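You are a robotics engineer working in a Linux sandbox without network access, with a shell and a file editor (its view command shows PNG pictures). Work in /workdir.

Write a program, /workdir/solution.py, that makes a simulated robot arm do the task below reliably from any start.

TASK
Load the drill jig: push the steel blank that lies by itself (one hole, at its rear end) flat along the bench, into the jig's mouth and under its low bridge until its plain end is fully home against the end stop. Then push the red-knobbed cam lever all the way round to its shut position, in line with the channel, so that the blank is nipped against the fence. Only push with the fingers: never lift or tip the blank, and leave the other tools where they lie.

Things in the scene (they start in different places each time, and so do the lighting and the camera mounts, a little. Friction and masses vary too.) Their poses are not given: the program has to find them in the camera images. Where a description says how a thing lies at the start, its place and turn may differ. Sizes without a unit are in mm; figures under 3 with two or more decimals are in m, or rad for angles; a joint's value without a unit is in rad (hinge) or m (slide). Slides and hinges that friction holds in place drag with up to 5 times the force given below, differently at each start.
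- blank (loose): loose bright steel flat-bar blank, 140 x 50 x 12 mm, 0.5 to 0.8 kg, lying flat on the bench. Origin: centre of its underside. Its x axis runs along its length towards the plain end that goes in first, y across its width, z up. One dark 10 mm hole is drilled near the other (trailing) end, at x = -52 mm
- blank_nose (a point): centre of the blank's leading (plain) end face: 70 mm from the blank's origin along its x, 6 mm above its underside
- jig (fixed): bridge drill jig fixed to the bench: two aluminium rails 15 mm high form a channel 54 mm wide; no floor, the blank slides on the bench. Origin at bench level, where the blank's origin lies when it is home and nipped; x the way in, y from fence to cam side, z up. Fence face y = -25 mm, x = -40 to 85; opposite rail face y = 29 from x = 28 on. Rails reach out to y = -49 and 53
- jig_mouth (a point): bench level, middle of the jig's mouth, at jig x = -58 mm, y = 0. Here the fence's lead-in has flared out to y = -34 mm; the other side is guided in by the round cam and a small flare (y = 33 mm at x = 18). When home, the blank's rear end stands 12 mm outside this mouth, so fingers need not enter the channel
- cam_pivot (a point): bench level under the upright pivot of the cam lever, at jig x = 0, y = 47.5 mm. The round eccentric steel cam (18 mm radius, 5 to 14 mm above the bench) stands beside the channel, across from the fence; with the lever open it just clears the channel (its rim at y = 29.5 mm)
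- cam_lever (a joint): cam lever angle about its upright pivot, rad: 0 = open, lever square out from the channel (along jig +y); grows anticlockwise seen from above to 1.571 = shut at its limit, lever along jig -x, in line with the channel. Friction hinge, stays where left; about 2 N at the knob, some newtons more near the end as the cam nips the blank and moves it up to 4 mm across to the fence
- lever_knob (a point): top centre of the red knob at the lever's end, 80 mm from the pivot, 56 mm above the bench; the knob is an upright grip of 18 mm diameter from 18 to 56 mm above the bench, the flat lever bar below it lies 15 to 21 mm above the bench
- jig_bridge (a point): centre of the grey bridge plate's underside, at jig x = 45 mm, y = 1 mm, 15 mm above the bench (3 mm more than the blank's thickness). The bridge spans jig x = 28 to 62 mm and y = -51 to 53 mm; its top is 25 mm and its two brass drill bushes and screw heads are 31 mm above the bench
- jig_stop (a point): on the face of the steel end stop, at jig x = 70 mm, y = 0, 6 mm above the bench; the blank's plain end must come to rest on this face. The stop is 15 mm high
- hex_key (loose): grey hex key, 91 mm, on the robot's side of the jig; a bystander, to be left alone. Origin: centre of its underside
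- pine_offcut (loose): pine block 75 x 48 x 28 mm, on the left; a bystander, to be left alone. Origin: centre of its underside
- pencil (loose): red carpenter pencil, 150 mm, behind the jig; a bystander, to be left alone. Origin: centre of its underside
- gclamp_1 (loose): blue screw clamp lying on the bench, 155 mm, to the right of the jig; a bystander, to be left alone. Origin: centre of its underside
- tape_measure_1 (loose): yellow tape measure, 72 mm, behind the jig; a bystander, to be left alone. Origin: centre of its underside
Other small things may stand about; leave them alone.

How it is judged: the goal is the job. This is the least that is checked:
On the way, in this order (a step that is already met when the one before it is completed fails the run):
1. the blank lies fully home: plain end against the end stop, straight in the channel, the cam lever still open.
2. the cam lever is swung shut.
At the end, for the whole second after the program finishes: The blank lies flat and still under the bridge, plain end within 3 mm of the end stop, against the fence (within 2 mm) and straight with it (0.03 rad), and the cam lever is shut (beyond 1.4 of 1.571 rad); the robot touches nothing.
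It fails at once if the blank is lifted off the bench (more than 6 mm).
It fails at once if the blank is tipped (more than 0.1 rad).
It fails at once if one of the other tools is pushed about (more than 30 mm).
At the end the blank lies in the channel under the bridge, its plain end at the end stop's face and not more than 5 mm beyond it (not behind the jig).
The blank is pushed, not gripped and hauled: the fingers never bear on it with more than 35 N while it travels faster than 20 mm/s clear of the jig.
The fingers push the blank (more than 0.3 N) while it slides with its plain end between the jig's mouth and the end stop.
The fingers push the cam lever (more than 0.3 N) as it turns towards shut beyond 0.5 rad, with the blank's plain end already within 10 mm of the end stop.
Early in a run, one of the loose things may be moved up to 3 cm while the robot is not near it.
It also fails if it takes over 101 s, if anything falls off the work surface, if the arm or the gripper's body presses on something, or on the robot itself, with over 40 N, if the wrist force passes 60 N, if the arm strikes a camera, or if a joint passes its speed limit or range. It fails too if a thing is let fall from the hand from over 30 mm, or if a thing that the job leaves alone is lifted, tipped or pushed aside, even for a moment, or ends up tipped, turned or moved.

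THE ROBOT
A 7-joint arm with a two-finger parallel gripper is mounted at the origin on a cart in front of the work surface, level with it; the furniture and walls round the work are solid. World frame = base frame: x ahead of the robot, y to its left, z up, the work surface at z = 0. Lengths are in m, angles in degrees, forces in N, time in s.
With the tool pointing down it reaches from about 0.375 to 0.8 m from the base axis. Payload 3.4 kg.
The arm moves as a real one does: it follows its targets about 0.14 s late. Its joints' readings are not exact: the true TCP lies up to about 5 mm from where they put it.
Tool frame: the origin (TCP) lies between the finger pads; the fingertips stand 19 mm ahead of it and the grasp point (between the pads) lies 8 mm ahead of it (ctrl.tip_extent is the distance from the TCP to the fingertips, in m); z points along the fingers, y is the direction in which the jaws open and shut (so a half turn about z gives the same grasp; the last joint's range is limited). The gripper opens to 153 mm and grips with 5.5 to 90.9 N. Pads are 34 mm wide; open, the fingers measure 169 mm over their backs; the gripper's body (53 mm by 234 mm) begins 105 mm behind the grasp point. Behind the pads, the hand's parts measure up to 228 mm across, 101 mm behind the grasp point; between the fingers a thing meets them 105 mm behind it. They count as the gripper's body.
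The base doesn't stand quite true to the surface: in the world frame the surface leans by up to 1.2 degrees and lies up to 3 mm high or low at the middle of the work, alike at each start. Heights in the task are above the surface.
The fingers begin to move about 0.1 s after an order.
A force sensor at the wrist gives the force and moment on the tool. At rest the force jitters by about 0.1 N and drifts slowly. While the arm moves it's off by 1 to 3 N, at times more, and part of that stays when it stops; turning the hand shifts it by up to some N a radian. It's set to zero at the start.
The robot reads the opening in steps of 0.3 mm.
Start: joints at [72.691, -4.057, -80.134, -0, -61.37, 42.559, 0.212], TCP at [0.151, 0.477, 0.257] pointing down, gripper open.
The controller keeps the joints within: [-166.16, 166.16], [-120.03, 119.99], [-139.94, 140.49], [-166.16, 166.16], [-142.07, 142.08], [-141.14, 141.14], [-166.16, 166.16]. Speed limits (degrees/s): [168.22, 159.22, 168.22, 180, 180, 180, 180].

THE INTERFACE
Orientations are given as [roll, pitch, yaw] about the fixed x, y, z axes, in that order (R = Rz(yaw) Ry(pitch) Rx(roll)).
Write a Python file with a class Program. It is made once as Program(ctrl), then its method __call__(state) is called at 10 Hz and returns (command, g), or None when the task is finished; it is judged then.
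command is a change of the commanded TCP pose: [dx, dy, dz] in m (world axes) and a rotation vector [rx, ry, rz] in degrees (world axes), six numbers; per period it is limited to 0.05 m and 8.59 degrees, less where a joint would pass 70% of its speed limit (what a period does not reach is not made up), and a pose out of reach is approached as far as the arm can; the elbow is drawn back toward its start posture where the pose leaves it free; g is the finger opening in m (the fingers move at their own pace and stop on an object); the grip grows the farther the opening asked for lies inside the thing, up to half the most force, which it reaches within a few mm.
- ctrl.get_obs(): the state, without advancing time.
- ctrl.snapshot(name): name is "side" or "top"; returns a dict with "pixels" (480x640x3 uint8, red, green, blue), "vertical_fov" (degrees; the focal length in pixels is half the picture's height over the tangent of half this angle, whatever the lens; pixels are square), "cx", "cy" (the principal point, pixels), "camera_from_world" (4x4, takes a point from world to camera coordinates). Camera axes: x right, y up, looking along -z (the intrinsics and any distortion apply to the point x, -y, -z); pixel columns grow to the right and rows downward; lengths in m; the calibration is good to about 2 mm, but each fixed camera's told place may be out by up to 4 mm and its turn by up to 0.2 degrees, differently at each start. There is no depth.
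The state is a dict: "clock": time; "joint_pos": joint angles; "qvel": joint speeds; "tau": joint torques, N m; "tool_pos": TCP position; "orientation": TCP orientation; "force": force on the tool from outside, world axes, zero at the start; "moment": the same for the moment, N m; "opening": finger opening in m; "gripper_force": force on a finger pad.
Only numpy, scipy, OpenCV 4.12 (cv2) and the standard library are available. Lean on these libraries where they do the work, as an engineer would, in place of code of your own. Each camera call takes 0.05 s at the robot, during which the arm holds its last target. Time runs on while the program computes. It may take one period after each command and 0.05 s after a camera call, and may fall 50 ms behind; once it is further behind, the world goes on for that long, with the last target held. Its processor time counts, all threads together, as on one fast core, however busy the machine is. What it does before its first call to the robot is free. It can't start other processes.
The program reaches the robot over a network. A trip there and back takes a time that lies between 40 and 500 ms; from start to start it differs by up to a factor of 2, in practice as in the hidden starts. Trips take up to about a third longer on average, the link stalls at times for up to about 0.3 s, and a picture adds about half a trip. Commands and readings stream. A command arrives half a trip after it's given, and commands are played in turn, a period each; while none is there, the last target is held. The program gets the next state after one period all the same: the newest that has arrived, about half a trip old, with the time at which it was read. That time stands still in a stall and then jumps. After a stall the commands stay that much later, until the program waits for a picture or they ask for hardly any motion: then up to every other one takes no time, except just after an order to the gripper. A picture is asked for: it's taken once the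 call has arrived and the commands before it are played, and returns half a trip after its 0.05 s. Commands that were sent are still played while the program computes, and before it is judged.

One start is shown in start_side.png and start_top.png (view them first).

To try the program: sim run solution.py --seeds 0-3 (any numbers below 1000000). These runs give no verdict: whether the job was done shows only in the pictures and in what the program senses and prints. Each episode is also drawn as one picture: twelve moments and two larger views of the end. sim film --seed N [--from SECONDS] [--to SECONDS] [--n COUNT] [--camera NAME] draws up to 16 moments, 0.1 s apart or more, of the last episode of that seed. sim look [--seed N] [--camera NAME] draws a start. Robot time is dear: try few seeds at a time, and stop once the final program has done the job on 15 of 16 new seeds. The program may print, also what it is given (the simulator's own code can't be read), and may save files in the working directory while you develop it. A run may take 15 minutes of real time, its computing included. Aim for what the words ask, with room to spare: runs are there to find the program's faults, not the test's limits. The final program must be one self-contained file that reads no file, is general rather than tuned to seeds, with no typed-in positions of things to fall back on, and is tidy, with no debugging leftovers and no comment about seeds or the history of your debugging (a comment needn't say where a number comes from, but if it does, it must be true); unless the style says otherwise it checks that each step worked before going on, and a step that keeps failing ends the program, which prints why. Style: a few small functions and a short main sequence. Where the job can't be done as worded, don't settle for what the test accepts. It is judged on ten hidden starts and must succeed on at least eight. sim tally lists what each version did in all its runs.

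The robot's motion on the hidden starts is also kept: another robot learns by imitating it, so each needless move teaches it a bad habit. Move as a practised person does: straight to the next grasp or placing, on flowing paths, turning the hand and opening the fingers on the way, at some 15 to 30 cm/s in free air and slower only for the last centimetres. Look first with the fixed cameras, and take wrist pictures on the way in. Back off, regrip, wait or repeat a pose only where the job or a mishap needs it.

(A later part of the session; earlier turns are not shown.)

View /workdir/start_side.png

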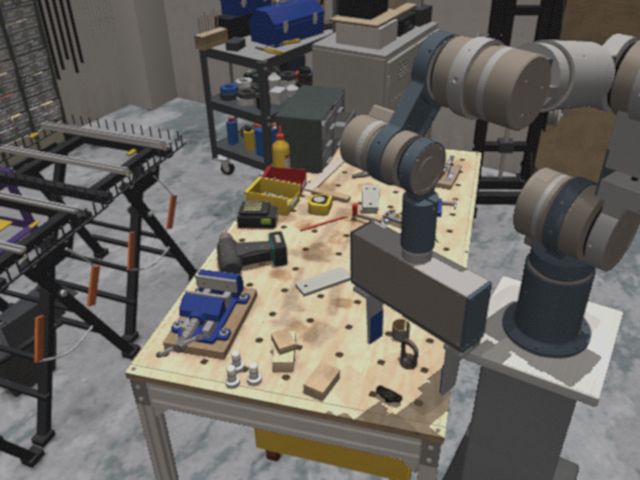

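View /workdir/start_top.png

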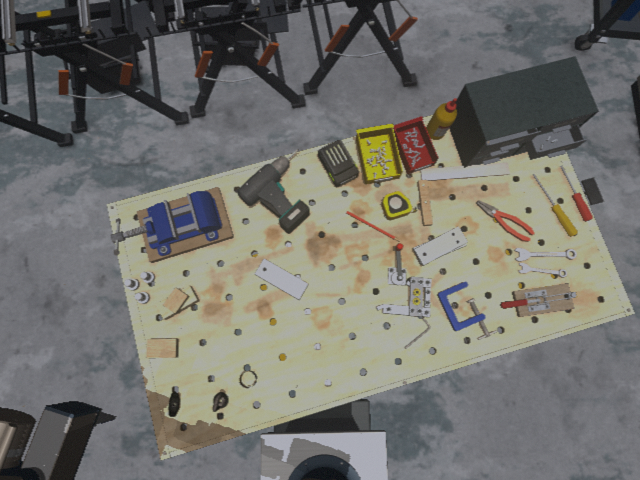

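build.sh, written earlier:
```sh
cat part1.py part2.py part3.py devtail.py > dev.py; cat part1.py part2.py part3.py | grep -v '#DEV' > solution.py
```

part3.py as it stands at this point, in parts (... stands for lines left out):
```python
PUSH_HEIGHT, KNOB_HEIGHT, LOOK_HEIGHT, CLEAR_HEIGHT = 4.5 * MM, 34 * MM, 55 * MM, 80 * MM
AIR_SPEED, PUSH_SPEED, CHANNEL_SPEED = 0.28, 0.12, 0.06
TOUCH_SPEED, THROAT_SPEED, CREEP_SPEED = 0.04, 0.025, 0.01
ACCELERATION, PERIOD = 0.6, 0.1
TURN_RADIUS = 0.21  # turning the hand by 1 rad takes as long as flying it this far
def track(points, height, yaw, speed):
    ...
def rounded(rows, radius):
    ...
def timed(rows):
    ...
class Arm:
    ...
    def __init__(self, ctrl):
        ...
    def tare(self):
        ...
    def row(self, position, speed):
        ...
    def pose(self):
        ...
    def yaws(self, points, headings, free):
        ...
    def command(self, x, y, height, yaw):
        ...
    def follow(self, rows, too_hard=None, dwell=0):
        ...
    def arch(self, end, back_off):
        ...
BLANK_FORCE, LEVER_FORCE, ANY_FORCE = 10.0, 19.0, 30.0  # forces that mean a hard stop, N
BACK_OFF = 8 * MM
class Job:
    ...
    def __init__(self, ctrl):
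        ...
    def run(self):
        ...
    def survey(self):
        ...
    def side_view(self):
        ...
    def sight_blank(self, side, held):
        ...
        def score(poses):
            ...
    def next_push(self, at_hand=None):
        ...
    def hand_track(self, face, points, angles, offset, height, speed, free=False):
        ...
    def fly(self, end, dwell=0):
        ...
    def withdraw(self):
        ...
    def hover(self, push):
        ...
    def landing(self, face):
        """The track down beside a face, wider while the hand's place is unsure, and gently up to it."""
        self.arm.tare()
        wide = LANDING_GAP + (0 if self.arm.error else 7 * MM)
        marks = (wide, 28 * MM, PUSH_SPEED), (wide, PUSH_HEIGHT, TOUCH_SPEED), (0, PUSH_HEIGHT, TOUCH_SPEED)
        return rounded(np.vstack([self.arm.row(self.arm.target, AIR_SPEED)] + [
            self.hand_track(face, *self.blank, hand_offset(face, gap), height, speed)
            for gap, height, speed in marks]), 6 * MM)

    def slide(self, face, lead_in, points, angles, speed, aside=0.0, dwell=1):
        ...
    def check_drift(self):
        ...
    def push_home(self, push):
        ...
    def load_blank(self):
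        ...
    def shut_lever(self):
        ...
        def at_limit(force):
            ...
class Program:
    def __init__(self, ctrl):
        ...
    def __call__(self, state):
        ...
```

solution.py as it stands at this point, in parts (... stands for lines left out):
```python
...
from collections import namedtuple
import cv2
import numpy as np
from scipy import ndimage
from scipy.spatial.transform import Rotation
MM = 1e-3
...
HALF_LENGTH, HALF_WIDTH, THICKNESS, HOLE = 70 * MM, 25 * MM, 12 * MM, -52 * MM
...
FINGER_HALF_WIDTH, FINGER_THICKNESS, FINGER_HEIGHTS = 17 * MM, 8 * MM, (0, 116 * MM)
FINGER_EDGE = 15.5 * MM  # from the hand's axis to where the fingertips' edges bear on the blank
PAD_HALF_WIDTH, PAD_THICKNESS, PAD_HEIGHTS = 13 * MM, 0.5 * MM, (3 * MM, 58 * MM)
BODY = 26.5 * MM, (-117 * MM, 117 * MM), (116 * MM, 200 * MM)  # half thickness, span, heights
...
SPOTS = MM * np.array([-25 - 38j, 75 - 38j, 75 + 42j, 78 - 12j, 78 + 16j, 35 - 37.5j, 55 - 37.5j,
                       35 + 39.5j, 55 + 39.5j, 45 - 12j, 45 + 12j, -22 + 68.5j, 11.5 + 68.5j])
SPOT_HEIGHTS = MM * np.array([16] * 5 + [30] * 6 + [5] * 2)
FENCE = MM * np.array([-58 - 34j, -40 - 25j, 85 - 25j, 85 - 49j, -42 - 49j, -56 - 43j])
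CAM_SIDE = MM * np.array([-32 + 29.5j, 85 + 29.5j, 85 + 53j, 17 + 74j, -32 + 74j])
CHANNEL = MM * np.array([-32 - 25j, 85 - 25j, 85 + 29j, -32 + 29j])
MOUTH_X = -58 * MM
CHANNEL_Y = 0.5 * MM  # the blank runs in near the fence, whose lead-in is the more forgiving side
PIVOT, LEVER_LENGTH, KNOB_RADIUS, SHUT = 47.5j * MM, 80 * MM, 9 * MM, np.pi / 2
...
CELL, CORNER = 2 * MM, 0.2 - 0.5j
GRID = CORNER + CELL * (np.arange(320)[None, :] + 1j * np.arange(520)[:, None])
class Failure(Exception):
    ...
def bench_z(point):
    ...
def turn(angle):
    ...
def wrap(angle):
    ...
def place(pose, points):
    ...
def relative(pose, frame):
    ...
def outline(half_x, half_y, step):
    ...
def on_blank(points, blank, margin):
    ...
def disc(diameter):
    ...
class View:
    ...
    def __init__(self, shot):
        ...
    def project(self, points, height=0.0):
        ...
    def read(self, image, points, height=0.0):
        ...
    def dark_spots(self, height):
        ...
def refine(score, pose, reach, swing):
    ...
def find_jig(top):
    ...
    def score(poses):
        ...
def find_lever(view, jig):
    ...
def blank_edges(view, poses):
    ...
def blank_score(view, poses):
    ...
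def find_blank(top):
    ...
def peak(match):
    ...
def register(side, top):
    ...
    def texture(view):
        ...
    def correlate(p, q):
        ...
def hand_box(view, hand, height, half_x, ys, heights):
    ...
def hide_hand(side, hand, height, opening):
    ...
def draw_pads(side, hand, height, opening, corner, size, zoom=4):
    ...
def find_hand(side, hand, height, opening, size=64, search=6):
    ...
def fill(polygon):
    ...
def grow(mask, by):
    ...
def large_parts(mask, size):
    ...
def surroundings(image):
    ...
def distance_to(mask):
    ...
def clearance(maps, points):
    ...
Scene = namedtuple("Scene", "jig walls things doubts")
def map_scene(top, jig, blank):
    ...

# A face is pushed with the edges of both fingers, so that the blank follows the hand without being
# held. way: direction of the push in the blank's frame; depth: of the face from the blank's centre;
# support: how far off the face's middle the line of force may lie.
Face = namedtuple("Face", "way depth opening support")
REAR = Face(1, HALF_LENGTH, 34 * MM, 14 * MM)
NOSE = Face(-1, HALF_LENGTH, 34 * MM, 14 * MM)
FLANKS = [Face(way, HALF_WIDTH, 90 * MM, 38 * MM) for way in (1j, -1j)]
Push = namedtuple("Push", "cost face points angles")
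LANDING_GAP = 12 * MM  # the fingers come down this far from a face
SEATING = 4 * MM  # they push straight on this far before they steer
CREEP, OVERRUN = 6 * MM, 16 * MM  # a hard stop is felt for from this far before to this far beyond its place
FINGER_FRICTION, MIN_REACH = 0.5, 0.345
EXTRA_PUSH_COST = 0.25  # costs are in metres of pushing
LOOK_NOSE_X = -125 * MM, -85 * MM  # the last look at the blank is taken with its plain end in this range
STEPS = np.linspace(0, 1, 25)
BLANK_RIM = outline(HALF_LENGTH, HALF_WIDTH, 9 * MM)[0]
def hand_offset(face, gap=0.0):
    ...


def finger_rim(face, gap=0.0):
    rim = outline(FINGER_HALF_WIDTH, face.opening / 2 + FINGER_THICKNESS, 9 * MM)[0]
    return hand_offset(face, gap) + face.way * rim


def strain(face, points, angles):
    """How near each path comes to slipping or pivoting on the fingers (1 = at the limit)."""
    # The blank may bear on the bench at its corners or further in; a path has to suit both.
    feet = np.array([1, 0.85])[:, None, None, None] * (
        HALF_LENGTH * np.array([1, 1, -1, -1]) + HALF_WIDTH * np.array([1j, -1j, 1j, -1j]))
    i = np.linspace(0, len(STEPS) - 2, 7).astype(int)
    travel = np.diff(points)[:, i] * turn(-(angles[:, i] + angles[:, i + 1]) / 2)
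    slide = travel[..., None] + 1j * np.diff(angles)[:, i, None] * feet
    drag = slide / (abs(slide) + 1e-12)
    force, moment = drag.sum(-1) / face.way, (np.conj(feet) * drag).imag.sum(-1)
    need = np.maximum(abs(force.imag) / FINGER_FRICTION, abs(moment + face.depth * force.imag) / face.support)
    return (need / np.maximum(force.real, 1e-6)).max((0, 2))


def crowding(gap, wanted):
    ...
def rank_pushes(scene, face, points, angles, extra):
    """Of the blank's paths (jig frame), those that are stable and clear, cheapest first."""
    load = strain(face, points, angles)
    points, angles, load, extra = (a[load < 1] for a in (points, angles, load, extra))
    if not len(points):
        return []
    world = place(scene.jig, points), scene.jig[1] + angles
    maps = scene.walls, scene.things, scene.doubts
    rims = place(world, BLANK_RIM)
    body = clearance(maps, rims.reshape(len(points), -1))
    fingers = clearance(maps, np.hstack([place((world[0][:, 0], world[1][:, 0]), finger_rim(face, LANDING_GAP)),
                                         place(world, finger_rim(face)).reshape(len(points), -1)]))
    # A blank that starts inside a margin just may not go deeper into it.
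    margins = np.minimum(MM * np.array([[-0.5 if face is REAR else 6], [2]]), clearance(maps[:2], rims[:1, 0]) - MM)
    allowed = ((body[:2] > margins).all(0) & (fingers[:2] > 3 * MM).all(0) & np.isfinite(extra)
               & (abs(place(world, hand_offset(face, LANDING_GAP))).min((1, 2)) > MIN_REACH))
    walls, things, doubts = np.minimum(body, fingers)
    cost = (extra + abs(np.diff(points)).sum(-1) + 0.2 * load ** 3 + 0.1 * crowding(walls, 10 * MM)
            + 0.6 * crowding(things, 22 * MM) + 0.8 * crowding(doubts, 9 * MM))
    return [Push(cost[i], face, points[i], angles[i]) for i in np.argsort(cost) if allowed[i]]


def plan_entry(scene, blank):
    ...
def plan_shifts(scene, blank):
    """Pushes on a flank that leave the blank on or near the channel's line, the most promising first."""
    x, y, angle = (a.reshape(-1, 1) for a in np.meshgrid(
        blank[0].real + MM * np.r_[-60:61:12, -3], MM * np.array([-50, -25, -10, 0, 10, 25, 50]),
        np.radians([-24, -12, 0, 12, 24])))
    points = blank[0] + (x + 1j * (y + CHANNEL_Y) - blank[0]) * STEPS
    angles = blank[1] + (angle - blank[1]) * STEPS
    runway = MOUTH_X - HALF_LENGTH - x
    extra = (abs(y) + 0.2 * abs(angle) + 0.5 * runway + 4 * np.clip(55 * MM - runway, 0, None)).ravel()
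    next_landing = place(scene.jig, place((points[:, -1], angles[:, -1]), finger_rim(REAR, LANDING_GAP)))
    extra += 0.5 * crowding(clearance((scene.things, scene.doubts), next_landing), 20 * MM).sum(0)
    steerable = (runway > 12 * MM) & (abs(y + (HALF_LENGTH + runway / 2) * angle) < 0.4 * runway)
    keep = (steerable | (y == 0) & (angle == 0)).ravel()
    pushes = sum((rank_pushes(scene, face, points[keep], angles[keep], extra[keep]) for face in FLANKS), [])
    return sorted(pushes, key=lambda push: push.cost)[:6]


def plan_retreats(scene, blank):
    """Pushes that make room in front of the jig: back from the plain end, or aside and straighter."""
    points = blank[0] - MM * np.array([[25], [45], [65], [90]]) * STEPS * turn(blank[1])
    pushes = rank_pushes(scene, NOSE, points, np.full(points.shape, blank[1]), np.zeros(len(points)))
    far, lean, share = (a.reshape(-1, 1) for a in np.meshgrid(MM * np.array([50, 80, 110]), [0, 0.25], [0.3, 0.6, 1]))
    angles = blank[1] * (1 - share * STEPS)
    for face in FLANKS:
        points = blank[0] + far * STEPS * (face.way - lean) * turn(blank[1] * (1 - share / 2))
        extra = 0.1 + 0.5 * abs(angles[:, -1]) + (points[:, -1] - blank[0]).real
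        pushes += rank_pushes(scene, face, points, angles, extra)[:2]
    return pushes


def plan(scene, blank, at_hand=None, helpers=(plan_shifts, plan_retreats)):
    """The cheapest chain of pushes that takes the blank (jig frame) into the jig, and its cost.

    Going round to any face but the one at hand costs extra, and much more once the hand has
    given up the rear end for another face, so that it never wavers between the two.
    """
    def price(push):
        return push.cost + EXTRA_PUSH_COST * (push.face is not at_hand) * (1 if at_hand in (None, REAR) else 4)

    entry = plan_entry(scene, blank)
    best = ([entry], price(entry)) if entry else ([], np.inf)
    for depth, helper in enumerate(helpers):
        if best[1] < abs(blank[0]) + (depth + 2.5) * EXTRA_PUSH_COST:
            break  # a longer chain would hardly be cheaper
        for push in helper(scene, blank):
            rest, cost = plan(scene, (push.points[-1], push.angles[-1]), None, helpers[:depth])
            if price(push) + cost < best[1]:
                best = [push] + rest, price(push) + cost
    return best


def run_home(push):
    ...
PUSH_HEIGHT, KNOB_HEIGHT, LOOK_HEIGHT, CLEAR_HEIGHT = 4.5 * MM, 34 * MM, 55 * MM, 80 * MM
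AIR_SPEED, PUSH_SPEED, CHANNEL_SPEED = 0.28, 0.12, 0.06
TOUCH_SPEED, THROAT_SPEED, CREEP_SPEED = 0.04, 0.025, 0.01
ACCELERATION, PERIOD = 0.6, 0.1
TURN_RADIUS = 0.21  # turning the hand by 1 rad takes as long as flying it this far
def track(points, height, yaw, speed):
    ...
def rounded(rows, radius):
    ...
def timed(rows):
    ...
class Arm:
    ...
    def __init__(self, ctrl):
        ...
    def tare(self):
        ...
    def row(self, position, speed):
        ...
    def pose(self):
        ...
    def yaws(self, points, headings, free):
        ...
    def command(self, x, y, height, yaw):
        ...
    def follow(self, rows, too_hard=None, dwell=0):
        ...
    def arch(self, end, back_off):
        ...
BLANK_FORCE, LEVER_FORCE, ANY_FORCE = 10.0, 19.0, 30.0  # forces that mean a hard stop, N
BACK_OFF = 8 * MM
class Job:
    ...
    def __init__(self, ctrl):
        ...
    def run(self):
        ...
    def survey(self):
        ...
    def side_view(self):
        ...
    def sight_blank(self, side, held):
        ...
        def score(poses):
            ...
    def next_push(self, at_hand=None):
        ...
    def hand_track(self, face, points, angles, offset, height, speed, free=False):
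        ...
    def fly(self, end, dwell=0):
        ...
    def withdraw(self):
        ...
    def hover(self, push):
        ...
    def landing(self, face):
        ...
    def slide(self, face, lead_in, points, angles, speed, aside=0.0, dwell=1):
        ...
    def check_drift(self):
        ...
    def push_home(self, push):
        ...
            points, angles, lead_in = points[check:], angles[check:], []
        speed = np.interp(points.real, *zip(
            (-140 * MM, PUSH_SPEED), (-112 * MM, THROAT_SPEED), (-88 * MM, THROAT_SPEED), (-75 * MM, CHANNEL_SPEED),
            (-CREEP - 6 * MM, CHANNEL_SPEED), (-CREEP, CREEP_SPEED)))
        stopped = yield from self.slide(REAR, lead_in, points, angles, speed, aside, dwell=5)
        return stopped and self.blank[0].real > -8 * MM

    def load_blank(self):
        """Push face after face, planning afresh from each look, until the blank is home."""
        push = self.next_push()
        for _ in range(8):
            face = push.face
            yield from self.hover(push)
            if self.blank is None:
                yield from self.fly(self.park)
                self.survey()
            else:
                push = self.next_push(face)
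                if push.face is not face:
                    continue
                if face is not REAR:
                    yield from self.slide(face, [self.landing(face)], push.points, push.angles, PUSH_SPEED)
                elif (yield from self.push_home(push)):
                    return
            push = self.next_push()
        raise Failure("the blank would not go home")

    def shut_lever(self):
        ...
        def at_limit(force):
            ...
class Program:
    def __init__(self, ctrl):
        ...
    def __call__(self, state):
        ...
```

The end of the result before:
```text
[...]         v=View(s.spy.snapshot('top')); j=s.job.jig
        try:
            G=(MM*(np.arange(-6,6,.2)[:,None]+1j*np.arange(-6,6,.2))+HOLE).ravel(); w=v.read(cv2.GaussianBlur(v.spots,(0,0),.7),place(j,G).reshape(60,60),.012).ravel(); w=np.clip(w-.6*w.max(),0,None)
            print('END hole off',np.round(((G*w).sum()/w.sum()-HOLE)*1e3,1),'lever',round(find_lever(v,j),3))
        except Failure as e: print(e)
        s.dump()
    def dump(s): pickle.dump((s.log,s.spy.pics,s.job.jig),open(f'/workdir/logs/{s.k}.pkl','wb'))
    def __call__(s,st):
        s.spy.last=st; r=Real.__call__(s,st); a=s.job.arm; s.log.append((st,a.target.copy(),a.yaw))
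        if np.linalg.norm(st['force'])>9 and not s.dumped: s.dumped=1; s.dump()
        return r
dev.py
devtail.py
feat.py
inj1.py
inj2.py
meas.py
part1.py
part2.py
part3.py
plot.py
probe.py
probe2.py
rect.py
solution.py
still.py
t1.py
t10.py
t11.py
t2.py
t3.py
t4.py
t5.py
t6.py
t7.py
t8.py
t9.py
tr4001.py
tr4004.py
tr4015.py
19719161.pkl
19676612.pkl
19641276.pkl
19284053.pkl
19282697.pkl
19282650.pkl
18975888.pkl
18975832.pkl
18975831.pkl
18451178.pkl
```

```bash
cd /workdir && mkdir -p p4 && cat > grab.py <<'E'
import pickle,time
class Program:
    def __init__(self,c):
        pickle.dump(c.snapshot("top"),open(f'/workdir/p4/{time.time():.3f}.pkl','wb'))
    def __call__(self,s): return None
E
for s in $(seq 4000 4015); do sim run grab.py --seeds $s >/dev/null; done; ls p4 | wc -l
cat > t12.py <<'E'
exec(open('solution.py').read())
import pickle,glob
ims=[]
for k,f in enumerate(sorted(glob.glob('p4/*.pkl'))):
    d=pickle.load(open(f,'rb'));k+=4000
    v=View(d);j=find_jig(v);b=find_blank(v);sc=map_scene(v,j,b);P,c=plan(sc,relative(b,j))
    im=np.dstack([v.read(np.ascontiguousarray(d['pixels'][...,i]),GRID,.005) for i in (2,1,0)])
    im=cv2.resize(im,None,fx=2,fy=2,interpolation=cv2.INTER_CUBIC)
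    def poly(z,c): z=(z-CORNER)/CELL*2+.5+.5j;cv2.polylines(im,[np.int32(np.c_[z.real,z.imag])],True,c)
    out=[]
    for p in P:
        pts,an=run_home(p) if p.face is REAR else (p.points,p.angles)
        w=place(j,pts),j[1]+an
        out.append((p.face.way,np.round(clearance((sc.things,sc.doubts),place(w,BLANK_RIM).reshape(1,-1)).ravel()*1e3),np.round(clearance((sc.things,sc.doubts),place(w,finger_rim(p.face)).reshape(1,-1)).ravel()*1e3)))
        for i in (0,8,16,24):
            w=(place(j,p.points[i])[0],j[1]+p.angles[i]);poly(place(w,MM*np.array([70+25j,70-25j,-70-25j,-70+25j])),(0,110,0) if p.face.way==1 else (200,0,0))
            if i==0: poly(place(w,hand_offset(p.face,LANDING_GAP)+p.face.way*(FINGER_HALF_WIDTH*np.array([1,1,-1,-1])+(p.face.opening/2+.008)*np.array([1j,-1j,-1j,1j]))),(0,0,0))
    print(k,out)
    im=np.ascontiguousarray(im[260:860,100:520].transpose(1,0,2)[::-1,::-1]);cv2.putText(im,f'{k}',(5,15),0,.55,(255,255,255),2);ims.append(im)
cv2.imwrite('a.png',np.vstack([np.hstack(ims[i:i+4]) for i in range(0,16,4)]))
E
python3 t12.py
```

View /workdir/a.png

```text
16
4000 [(1j, array([83., 52.], dtype=float32), array([135.,  67.], dtype=float32)), (1, array([58., 74.], dtype=float32), array([69., 60.], dtype=float32))]
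4001 [(-1, array([51., 16.], dtype=float32), array([65., 56.], dtype=float32)), (1, array([ 9., 16.], dtype=float32), array([23.,  8.], dtype=float32))]
4002 [(1, array([48., 91.], dtype=float32), array([71., 68.], dtype=float32))]
4003 []
4004 [(1, array([42., 68.], dtype=float32), array([72., 69.], dtype=float32))]
4005 [(1, array([ 8., 61.], dtype=float32), array([69., 63.], dtype=float32))]
4006 []
4007 [(1j, array([ 99., 115.], dtype=float32), array([150., 160.], dtype=float32)), (1, array([38., 66.], dtype=float32), array([71., 76.], dtype=float32))]
4008 [(1, array([43., 60.], dtype=float32), array([70., 59.], dtype=float32))]
4009 [(1, array([35., 95.], dtype=float32), array([74., 69.], dtype=float32))]
4010 [((-0-1j), array([ 89., 121.], dtype=float32), array([ 60., 138.], dtype=float32)), (1, array([10., 80.], dtype=float32), array([72., 80.], dtype=float32))]
4011 [((-0-1j), array([102.,  25.], dtype=float32), array([120.,  12.], dtype=float32)), (1, array([52., 64.], dtype=float32), array([72., 42.], dtype=float32))]
4012 [((-0-1j), array([ 78., 116.], dtype=float32), array([ 45., 130.], dtype=float32)), (1, array([ 8., 90.], dtype=float32), array([ 75., 110.], dtype=float32))]
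4013 [((-0-1j), array([53., 43.], dtype=float32), array([42., 20.], dtype=float32)), (1, array([ 8., 75.], dtype=float32), array([69., 49.], dtype=float32))]
4014 [(1, array([57., 53.], dtype=float32), array([68., 21.], dtype=float32))]
4015 [(1, array([22., 40.], dtype=float32), array([33., 47.], dtype=float32))]
```

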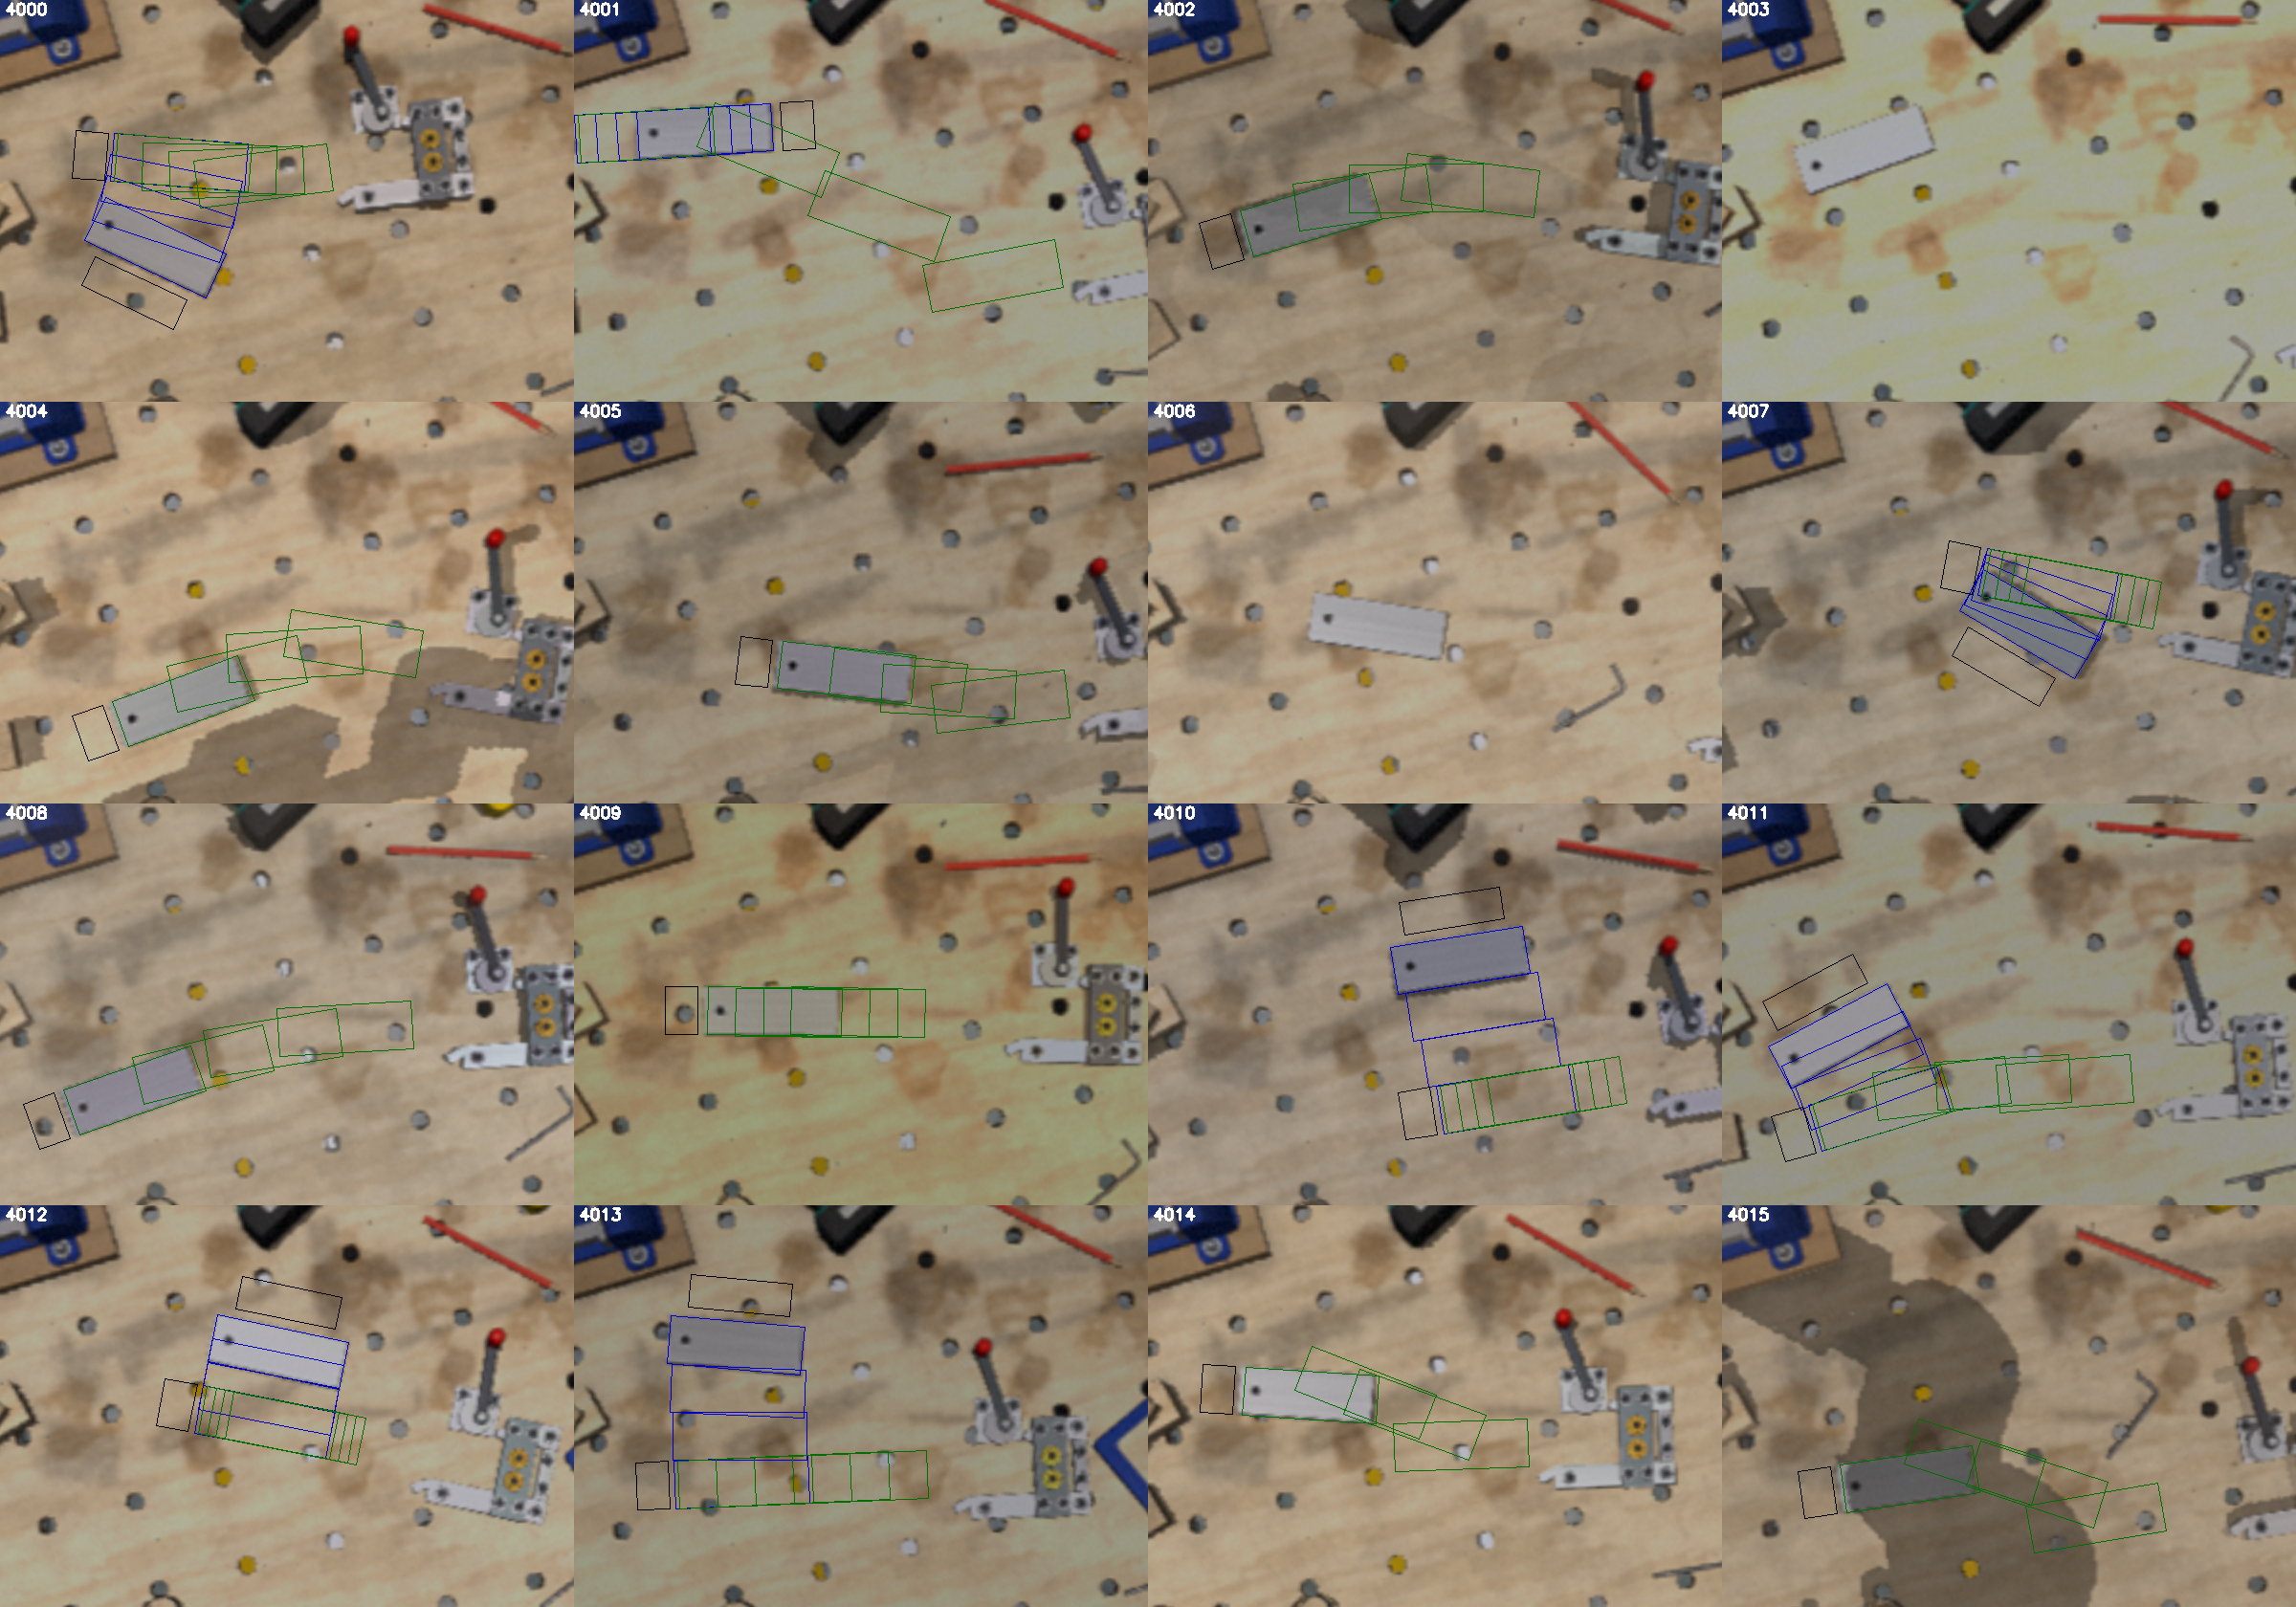

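```bash
cd /workdir && for s in 4011; do (cat dev.py; echo "# trace $s") > tr$s.py; sim run tr$s.py --seeds $s > otr$s.txt 2>&1; cat otr$s.txt; done; sim tally | tail -1
```

View /workdir/pics/film_92_4011.png

```text
seed 4011: ran (25.72 s, 0.63 s of it while the program computed)
  peaks (forces smoothed over 0.04 s; joint_speed as a share of its limit): {'wrist_N': 32.46, 'joint_speed': 0.47}
  printed:
    LOG 19905982
    plan (-380.6+69.4j) 23.3 [((-0-1j), 0.45), (1, 0.41)]
    sight [-12.1+13.8j  -1.1 +0.j ] (-11.9+14.3j) 0.64 58
    plan (-397.2+77.8j) 23.3 [((-0-1j), 0.49), (1, 0.34)]
    plan (-387.1+28.9j) 0.0 [(1, 0.34)]
    hand (2.8-3.6j) 0.98
    sight [0. -1.7j 0.3+0.j ] (0.3-2j) 0.66 37
    plan (-386.8+26.9j) 0.0 [(1, 0.31)]
    sight [-0.1-3.1j  0.5+0.j ] (-0-2.7j) 0.64 22
    home True (3.9+0.7j)
    lever True 1.52
    The blank is home and the lever is shut.
    T 21.9583
    END hole off (0.3-0.1j) lever 1.58
seed 4011 drawn, picture: /workdir/pics/film_128_4011.png
1 run
version 23, tr4011.py: 1 runs, on seeds 4011; peak wrist force 32 N, highest fall 0 mm, largest shift of a thing to be left alone 1 mm
```

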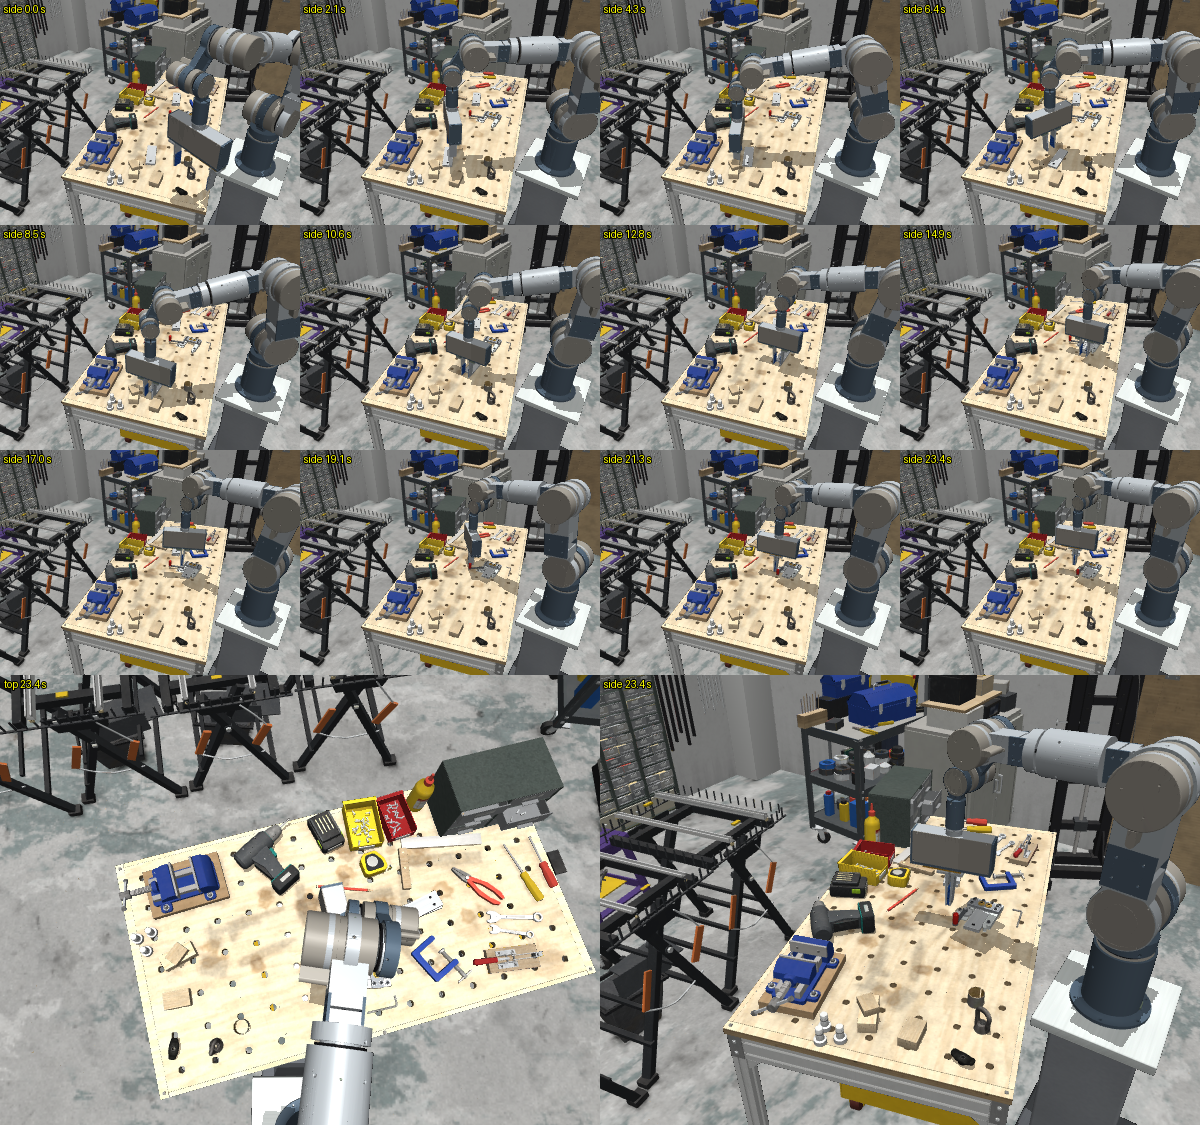

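```bash
cd /workdir && cat > t13.py <<'E'
exec(open('solution.py').read())
import pickle,sys
log,P,j=pickle.load(open(f'logs/{sys.argv[1]}.pkl','rb'))
d=P[0][1];v=View(d);b=find_blank(v);sc=map_scene(v,j,b)
ims=[]
for mode in (0,1):
    im=np.dstack([v.read(np.ascontiguousarray(d['pixels'][...,i]),GRID,.005) for i in (2,1,0)])
    if mode: im[sc.things<0]=(0,0,255);im[sc.doubts<0]=(255,0,255)
    im=cv2.resize(im,None,fx=5,fy=5,interpolation=cv2.INTER_CUBIC)
    for st,tg,yaw in log[:105]:
        h=st['tool_pos'][2]-.019-bench_z(complex(*st['tool_pos'][:2]))
        if h<.035:
            z=place((complex(*st['tool_pos'][:2])+(.0028-.0036j),np.radians(st['orientation'][2])),.017*np.array([1,1,-1,-1])+(st['opening']/2+.008)*np.array([1j,-1j,-1j,1j]))
            z=(z-CORNER)/CELL*5+2+2j;cv2.polylines(im,[np.int32(np.c_[z.real,z.imag])],True,(0,110,0))
            if mode: print(round(st['clock'],1),round(h*1e3),np.round(st['force'],1),round(st['opening']*1e3))
    ims.append(np.ascontiguousarray(im[1650:2500,400:1200].transpose(1,0,2)[::-1,::-1]))
cv2.imwrite('a.png',np.hstack(ims))
E
python3 t13.py 19905982
```

View /workdir/a.png

```text
4.0 26 [1.6 0.8 0.3] 90
4.1 17 [ 0.6  0.3 -0.7] 90
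4.2 10 [ 0.4  0.5 -0.3] 90
4.3 6 [-0.2  0.8  0. ] 90
4.4 5 [-0.4  0.8 -0.2] 90
4.5 5 [-0.4  0.9 -0.6] 90
4.6 6 [0.7 1.  0.1] 90
4.7 6 [1.5 1.  0.7] 90
4.8 6 [2.  0.7 1.3] 90
4.9 6 [2.3 1.1 1.7] 90
5.0 6 [2.7 0.4 1.7] 90
5.1 5 [1.7 0.9 1.4] 90
5.2 5 [1.2 1.4 1.9] 90
5.3 5 [0.7 0.9 1.3] 90
5.4 5 [1.  0.5 0.7] 90
5.5 5 [ 1.1  0.1 -0.4] 90
5.6 5 [ 0.3  0.6 -0.3] 90
5.7 5 [ 0.7  0.3 -0.5] 80
5.8 10 [ 0.1  0.  -1.8] 57
5.9 20 [ 1.  -0.  -2.3] 38
8.2 35 [-0.1  1.4  0.1] 34
8.3 20 [ 1.3  0.2 -0.1] 34
8.4 12 [ 1.  -0.1 -0.7] 34
8.5 8 [ 1.3  0.3 -0.1] 34
8.6 6 [1.2 0.4 0.2] 34
8.7 5 [ 1.4 -0.2  0.3] 34
8.8 5 [ 0.8  0.9 -0.7] 34
8.9 6 [ 1.4  2.  -1.5] 34
9.0 6 [1.2 1.7 1. ] 34
9.1 6 [1.1 2.3 1.2] 34
9.2 6 [0.2 2.2 1.6] 34
9.3 5 [0.7 1.6 1.9] 34
9.4 5 [0.2 1.4 1.3] 34
9.5 5 [1.1 1.8 1.2] 34
9.6 5 [1.3 2.  2. ] 34
9.7 5 [1.7 1.3 1.6] 34
9.8 5 [0.9 2.1 1.1] 34
9.9 5 [1.7 1.8 1.5] 34
9.9 5 [1.7 1.8 1.5] 34
9.9 5 [1.7 1.8 1.5] 34
10.2 5 [0.9 0.4 0.5] 34
10.3 5 [ 1.1  2.4 -0.2] 34
10.4 5 [1.3 1.7 0.3] 34
10.5 5 [1.2 2.6 1.5] 34
10.6 5 [1.5 0.5 1.5] 34
10.7 5 [1.6 0.7 0. ] 34
10.8 5 [2.7 1.3 0.4] 34
10.9 5 [1.6 1.1 1.6] 34
11.0 5 [2.  1.  1.6] 34
11.4 5 [0.9 0.8 0.4] 34
11.5 5 [0.2 2.2 0.3] 34
11.6 5 [0.6 2.1 0.7] 34
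11.6 5 [ 1.3  1.8 -0.3] 34
11.8 5 [ 1.3  1.7 -0.3] 34
11.8 5 [1.2 0.6 0.2] 34
```

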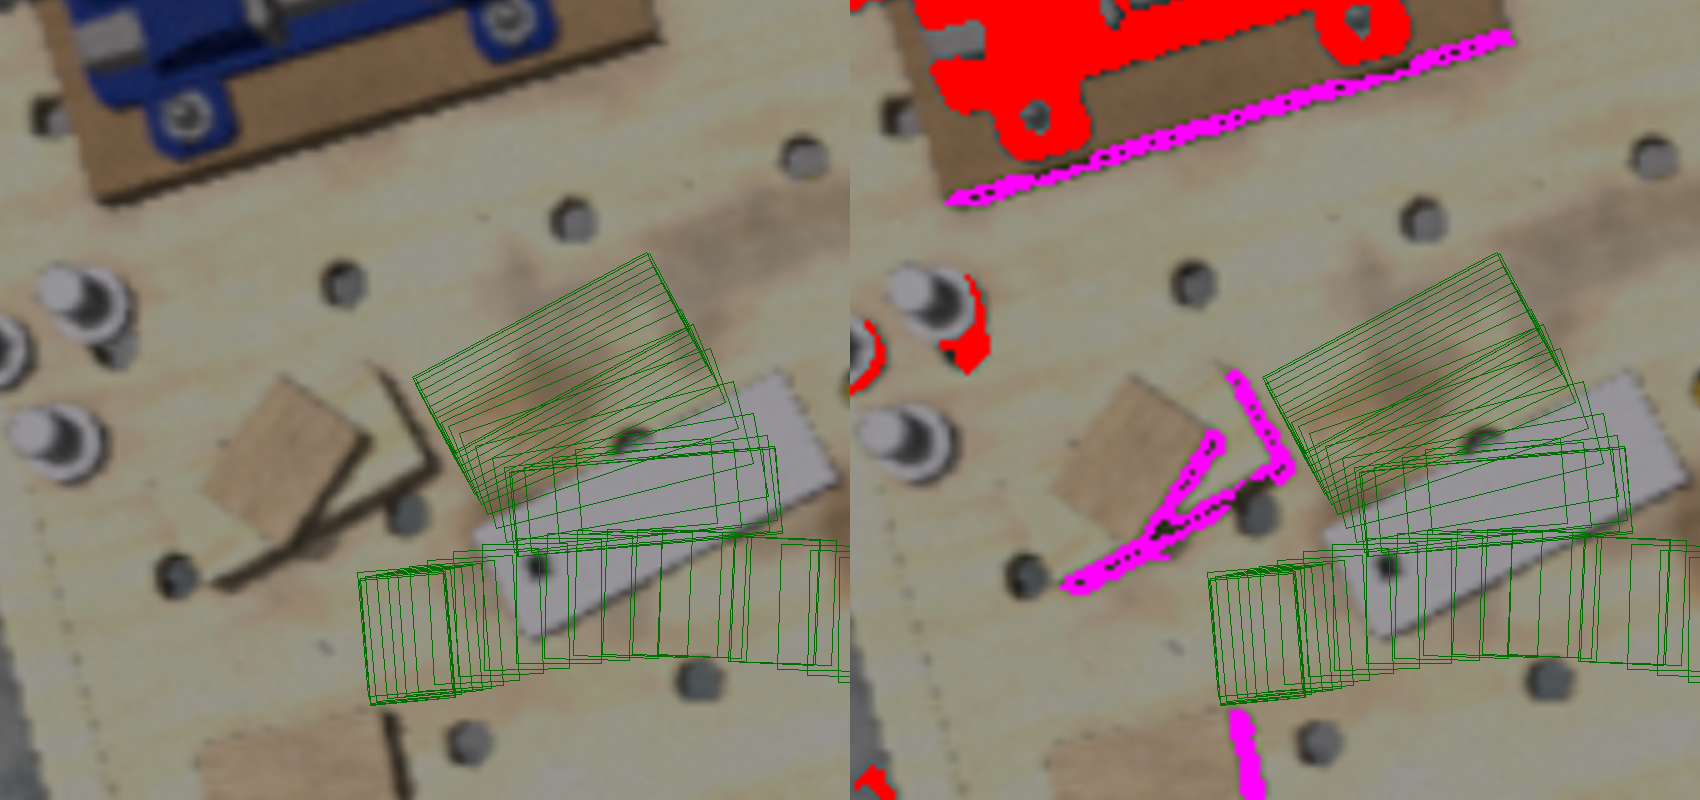

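```bash
cd /workdir && cat > t14.py <<'E'
import sys
src=open('solution.py').read()
exec(src)
import pickle
log,P,j=pickle.load(open('logs/19905982.pkl','rb'))
v=View(P[0][1]);b=find_blank(v);sc=map_scene(v,j,b)
def gaps(p):
    w=place(j,p.points),j[1]+p.angles
    f=np.hstack([place((w[0][:1],w[1][:1]),finger_rim(p.face,LANDING_GAP)),place(w,finger_rim(p.face)).reshape(1,-1)])
    return p.face.way,np.round(p.points[-1]*1e3),round(np.degrees(p.angles[-1])),round(p.cost,2),np.round(clearance([sc.doubts],f).ravel()*1e3,1),np.round(clearance([sc.doubts],place(w,BLANK_RIM).reshape(1,-1)).ravel()*1e3,1)
for bl,at in ((relative(b,j),None),((MM*(-397.2+77.8j),np.radians(23.3)),FLANKS[1])):
    Q,c=plan(sc,bl,at);print('BEST',round(c,2),[gaps(p) for p in Q])
    e=plan_entry(sc,bl);print('direct',e and gaps(e))
    for p in plan_shifts(sc,bl):
        e=plan_entry(sc,(p.points[-1],p.angles[-1]));print('  ',gaps(p),e and gaps(e))
E
python3 t14.py
```

```text
BEST 1.13 [((-0-1j), np.complex128(-345-9j), 12, np.float64(0.26), array([11.9], dtype=float32), array([24.9], dtype=float32)), (1, np.complex128(-149+1j), 0, np.float64(0.36), array([30.1], dtype=float32), array([63.6], dtype=float32))]
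direct (1, np.complex128(-90+1j), 0, np.float64(2.25), array([1.8], dtype=float32), array([21.9], dtype=float32))
   ((-0-1j), np.complex128(-357+11j), 12, np.float64(0.25), array([11.9], dtype=float32), array([24.9], dtype=float32)) (1, np.complex128(-152+1j), 0, np.float64(0.43), array([21.9], dtype=float32), array([66.2], dtype=float32))
   ((-0-1j), np.complex128(-357+1j), 12, np.float64(0.25), array([11.9], dtype=float32), array([24.9], dtype=float32)) (1, np.complex128(-152+1j), 0, np.float64(0.4), array([19.9], dtype=float32), array([64.2], dtype=float32))
   ((-0-1j), np.complex128(-345+1j), 12, np.float64(0.26), array([11.9], dtype=float32), array([24.9], dtype=float32)) (1, np.complex128(-149+1j), 0, np.float64(0.39), array([31.4], dtype=float32), array([73.4], dtype=float32))
   ((-0-1j), np.complex128(-345-9j), 12, np.float64(0.26), array([11.9], dtype=float32), array([24.9], dtype=float32)) (1, np.complex128(-149+1j), 0, np.float64(0.36), array([30.1], dtype=float32), array([63.6], dtype=float32))
   ((-0-1j), np.complex128(-345+1j), 24, np.float64(0.27), array([11.9], dtype=float32), array([24.9], dtype=float32)) (1, np.complex128(-120+1j), 0, np.float64(0.53), array([31.1], dtype=float32), array([62.2], dtype=float32))
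   ((-0-1j), np.complex128(-345+11j), 24, np.float64(0.28), array([11.9], dtype=float32), array([24.9], dtype=float32)) (1, np.complex128(-120+1j), 0, np.float64(0.6), array([31.9], dtype=float32), array([71.8], dtype=float32))
BEST 1.57 [((-0-1j), np.complex128(-387+29j), 0, np.float64(0.86), array([0.8], dtype=float32), array([10.3], dtype=float32)), (1, np.complex128(-160+1j), 0, np.float64(0.47), array([6.4], dtype=float32), array([34.9], dtype=float32))]
direct (1, np.complex128(-90+0j), 0, np.float64(2.37), array([-1.3], dtype=float32), array([5.2], dtype=float32))
   ((-0-1j), np.complex128(-349+1j), 24, np.float64(0.96), array([0.8], dtype=float32), array([10.3], dtype=float32)) (1, np.complex128(-121+1j), 0, np.float64(0.52), array([26.4], dtype=float32), array([64.7], dtype=float32))
   ((-0-1j), np.complex128(-349+10j), 24, np.float64(0.98), array([0.8], dtype=float32), array([10.3], dtype=float32)) (1, np.complex128(-152+1j), 0, np.float64(0.58), array([27.2], dtype=float32), array([70.5], dtype=float32))
   ((-0-1j), np.complex128(-349-9j), 24, np.float64(0.98), array([0.8], dtype=float32), array([10.3], dtype=float32)) (1, np.complex128(-152+1j), 0, np.float64(0.49), array([25.3], dtype=float32), array([55.], dtype=float32))
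   ((-0-1j), np.complex128(-349-9j), 12, np.float64(0.98), array([0.8], dtype=float32), array([10.3], dtype=float32)) (1, np.complex128(-150+1j), 0, np.float64(0.37), array([25.5], dtype=float32), array([64.7], dtype=float32))
   ((-0-1j), np.complex128(-349-25j), 12, np.float64(0.98), array([0.8], dtype=float32), array([10.3], dtype=float32)) (1, np.complex128(-211+1j), 0, np.float64(0.35), array([24.1], dtype=float32), array([50.3], dtype=float32))
   ((-0-1j), np.complex128(-337+1j), 24, np.float64(0.99), array([0.8], dtype=float32), array([10.3], dtype=float32)) (1, np.complex128(-119+1j), 0, np.float64(0.53), array([38.6], dtype=float32), array([59.5], dtype=float32))
```

```bash
cd /workdir && cp solution.py v17.py.txt && cp part2.py part2.bak && cp part3.py part3.bak && python3 t3.py s > before.txt && cat t11.py && python3 - <<'E'
def sub(f,a,b):
    s=open(f).read();assert s.count(a)==1,(a,s.count(a));open(f,'w').write(s.replace(a,b))
sub('part2.py','FLANKS = [Face(way, HALF_WIDTH, 90 * MM, 38 * MM) for way in (1j, -1j)]',
 'FLANKS = [(Face(way, HALF_WIDTH, 90 * MM, 38 * MM), Face(way, HALF_WIDTH, 64 * MM, 26 * MM)) for way in (1j, -1j)]')
sub('part2.py','def strain(face,','''def flanks(scene, blank):
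    """Both flanks, with the fingers spread wide unless that brings them close to something."""
    def room(face):
        rim = place(scene.jig, place(blank, np.r_[finger_rim(face), finger_rim(face, LANDING_GAP)]))
        return min(clearance((scene.things, scene.doubts), rim[None]).min(), 12 * MM)

    return [max(spreads, key=room) for spreads in FLANKS]


def strain(face,''')
sub('part2.py','''    walls, things, doubts = np.minimum(body, fingers)
''','''    walls, things, doubts = np.minimum(body, fingers * [[1], [1], [0.5]])  # fingers keep twice as far from doubts
''')
sub('part2.py','''    pushes = sum((rank_pushes(scene, face, points[keep], angles[keep], extra[keep]) for face in FLANKS), [])
''','''    pushes = [push for face in flanks(scene, blank)
              for push in rank_pushes(scene, face, points[keep], angles[keep], extra[keep])]
''')
sub('part2.py','    for face in FLANKS:\n','    for face in flanks(scene, blank):\n')
sub('part2.py','''    Going round to any face but the one at hand costs extra,''','''    Going round to any face but the one at hand (given by its way) costs extra,''')
sub('part2.py','(push.face is not at_hand) * (1 if at_hand in (None, REAR) else 4)','(push.face.way != at_hand) * (1 if at_hand in (None, REAR.way) else 4)')
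E
grep -n "Going round" -A3 part2.py; grep -n "def load_blank" -A24 part3.py; grep -n at_hand part3.py
```

```text
exec(open('solution.py').read())
from t1 import tops,fmt
import collections,time
rng=np.random.default_rng(0);C=collections.Counter()
for k,d in tops():
    if k in (100,111,117,130,141,145): continue
    v=View(d);j=find_jig(v);sc=map_scene(v,j,find_blank(v))
    for i in range(10):
        b=(complex(rng.uniform(.39,.6),rng.uniform(.02,.25)),np.radians(-90+rng.uniform(-42,42)))
        if clearance(sc[1:],place(b,BLANK_RIM)[None]).min()<.012: continue
        P,c=plan(sc,relative(b,j));C[len(P)]+=1
        if not P: print(k,fmt(b),fmt(relative(b,j)))
print(C)
202:    Going round to any face but the one at hand (given by its way) costs extra, and much more once the hand has
203-    given up the rear end for another face, so that it never wavers between the two.
204-    """
205-    def price(push):
248:    def load_blank(self):
249-        """Push face after face, planning afresh from each look, until the blank is home."""
250-        push = self.next_push()
251-        for _ in range(8):
252-            face = push.face
253-            yield from self.hover(push)
254-            if self.blank is None:
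255-                yield from self.fly(self.park)
256-                self.survey()
257-            else:
258-                push = self.next_push(face)
259-                if push.face is not face:
260-                    continue
261-                if face is not REAR:
262-                    yield from self.slide(face, [self.landing(face)], push.points, push.angles, PUSH_SPEED)
263-                elif (yield from self.push_home(push)):
264-                    return
265-            push = self.next_push()
266-        raise Failure("the blank would not go home")
267-
268-    def shut_lever(self):
269-        """Swing the knob round with the back of the closed fingers until its limit is felt."""
270-        def at_limit(force):
271-            against = (complex(*force[:2]) * turn(-self.jig[1])).imag
272-            return against > LEVER_FORCE or np.linalg.norm(force) > ANY_FORCE
160:    def next_push(self, at_hand=None):
161:        pushes, _ = plan(self.scene, self.blank, at_hand)
```

```bash
cd /workdir && python3 t11.py > t11_before.txt; python3 - <<'E'
def sub(f,a,b):
    s=open(f).read();assert s.count(a)==1,(a,s.count(a));open(f,'w').write(s.replace(a,b))
sub('part2.py','''    Going round to any face but the one at hand (given by its way) costs extra, and much more once the hand has
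    given up the rear end for another face, so that it never wavers between the two.''','''    Going round to any face but the one at hand (given by its way) costs extra, and much more once
    the hand has given up the rear end for another face, so that it never wavers between the two.''')
sub('part3.py','''            face = push.face
            yield from self.hover(push)''','''            way = push.face.way
            yield from self.hover(push)''')
sub('part3.py','''                push = self.next_push(face)
                if push.face is not face:
                    continue
                if face is not REAR:
                    yield from self.slide(face, [self.landing(face)], push.points, push.angles, PUSH_SPEED)
''','''                push = self.next_push(way)
                if push.face.way != way:
                    continue
                if push.face is not REAR:
                    yield from self.slide(push.face, [self.landing(push.face)], push.points, push.angles, PUSH_SPEED)
''')
sub('part3.py','''        self.arm.tare()
        wide =''','''        self.arm.tare()
        self.arm.opening = face.opening
        wide =''')
E
sh build.sh; sed -i 's/FLANKS\[1\]/-1j/' t14.py; python3 t14.py | grep BEST; python3 t3.py s > after.txt; diff <(sed 's/\] .*/]/' before.txt) <(sed 's/\] .*/]/' after.txt); python3 t11.py > t11_after.txt; tail -4 t11_before.txt t11_after.txt 2>/dev/null || (cat t11_before.txt t11_after.txt)
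```

```text
BEST 1.13 [((-0-1j), np.complex128(-345-9j), 12, np.float64(0.26), array([24.7], dtype=float32), array([24.9], dtype=float32)), (1, np.complex128(-149+1j), 0, np.float64(0.36), array([30.1], dtype=float32), array([63.6], dtype=float32))]
BEST 0.97 [((-0-1j), np.complex128(-349-25j), 12, np.float64(0.36), array([13.3], dtype=float32), array([10.3], dtype=float32)), (1, np.complex128(-211+1j), 0, np.float64(0.35), array([24.1], dtype=float32), array([50.3], dtype=float32))]
6c6
< 5 ( -417.5,   73.8, -24.7) [(1, 0.32, -138)]
---
> 5 ( -417.5,   73.8, -24.7) [((-0-1j), 0.11, -359), (1, 0.33, -224)]
123 (  485.9,   30.5, -64.0) ( -130.1,    6.9,  26.0)
128 (  400.4,   81.3,-126.4) ( -144.2,  -75.3, -37.2)
142 (  592.7,   28.2, -63.7) (  -60.6,  160.7,  12.2)
Counter({2: 305, 1: 127, 3: 28, 0: 3})
123 (  485.9,   30.5, -64.0) ( -130.1,    6.9,  26.0)
128 (  400.4,   81.3,-126.4) ( -144.2,  -75.3, -37.2)
142 (  592.7,   28.2, -63.7) (  -60.6,  160.7,  12.2)
Counter({2: 306, 1: 126, 3: 28, 0: 3})
```

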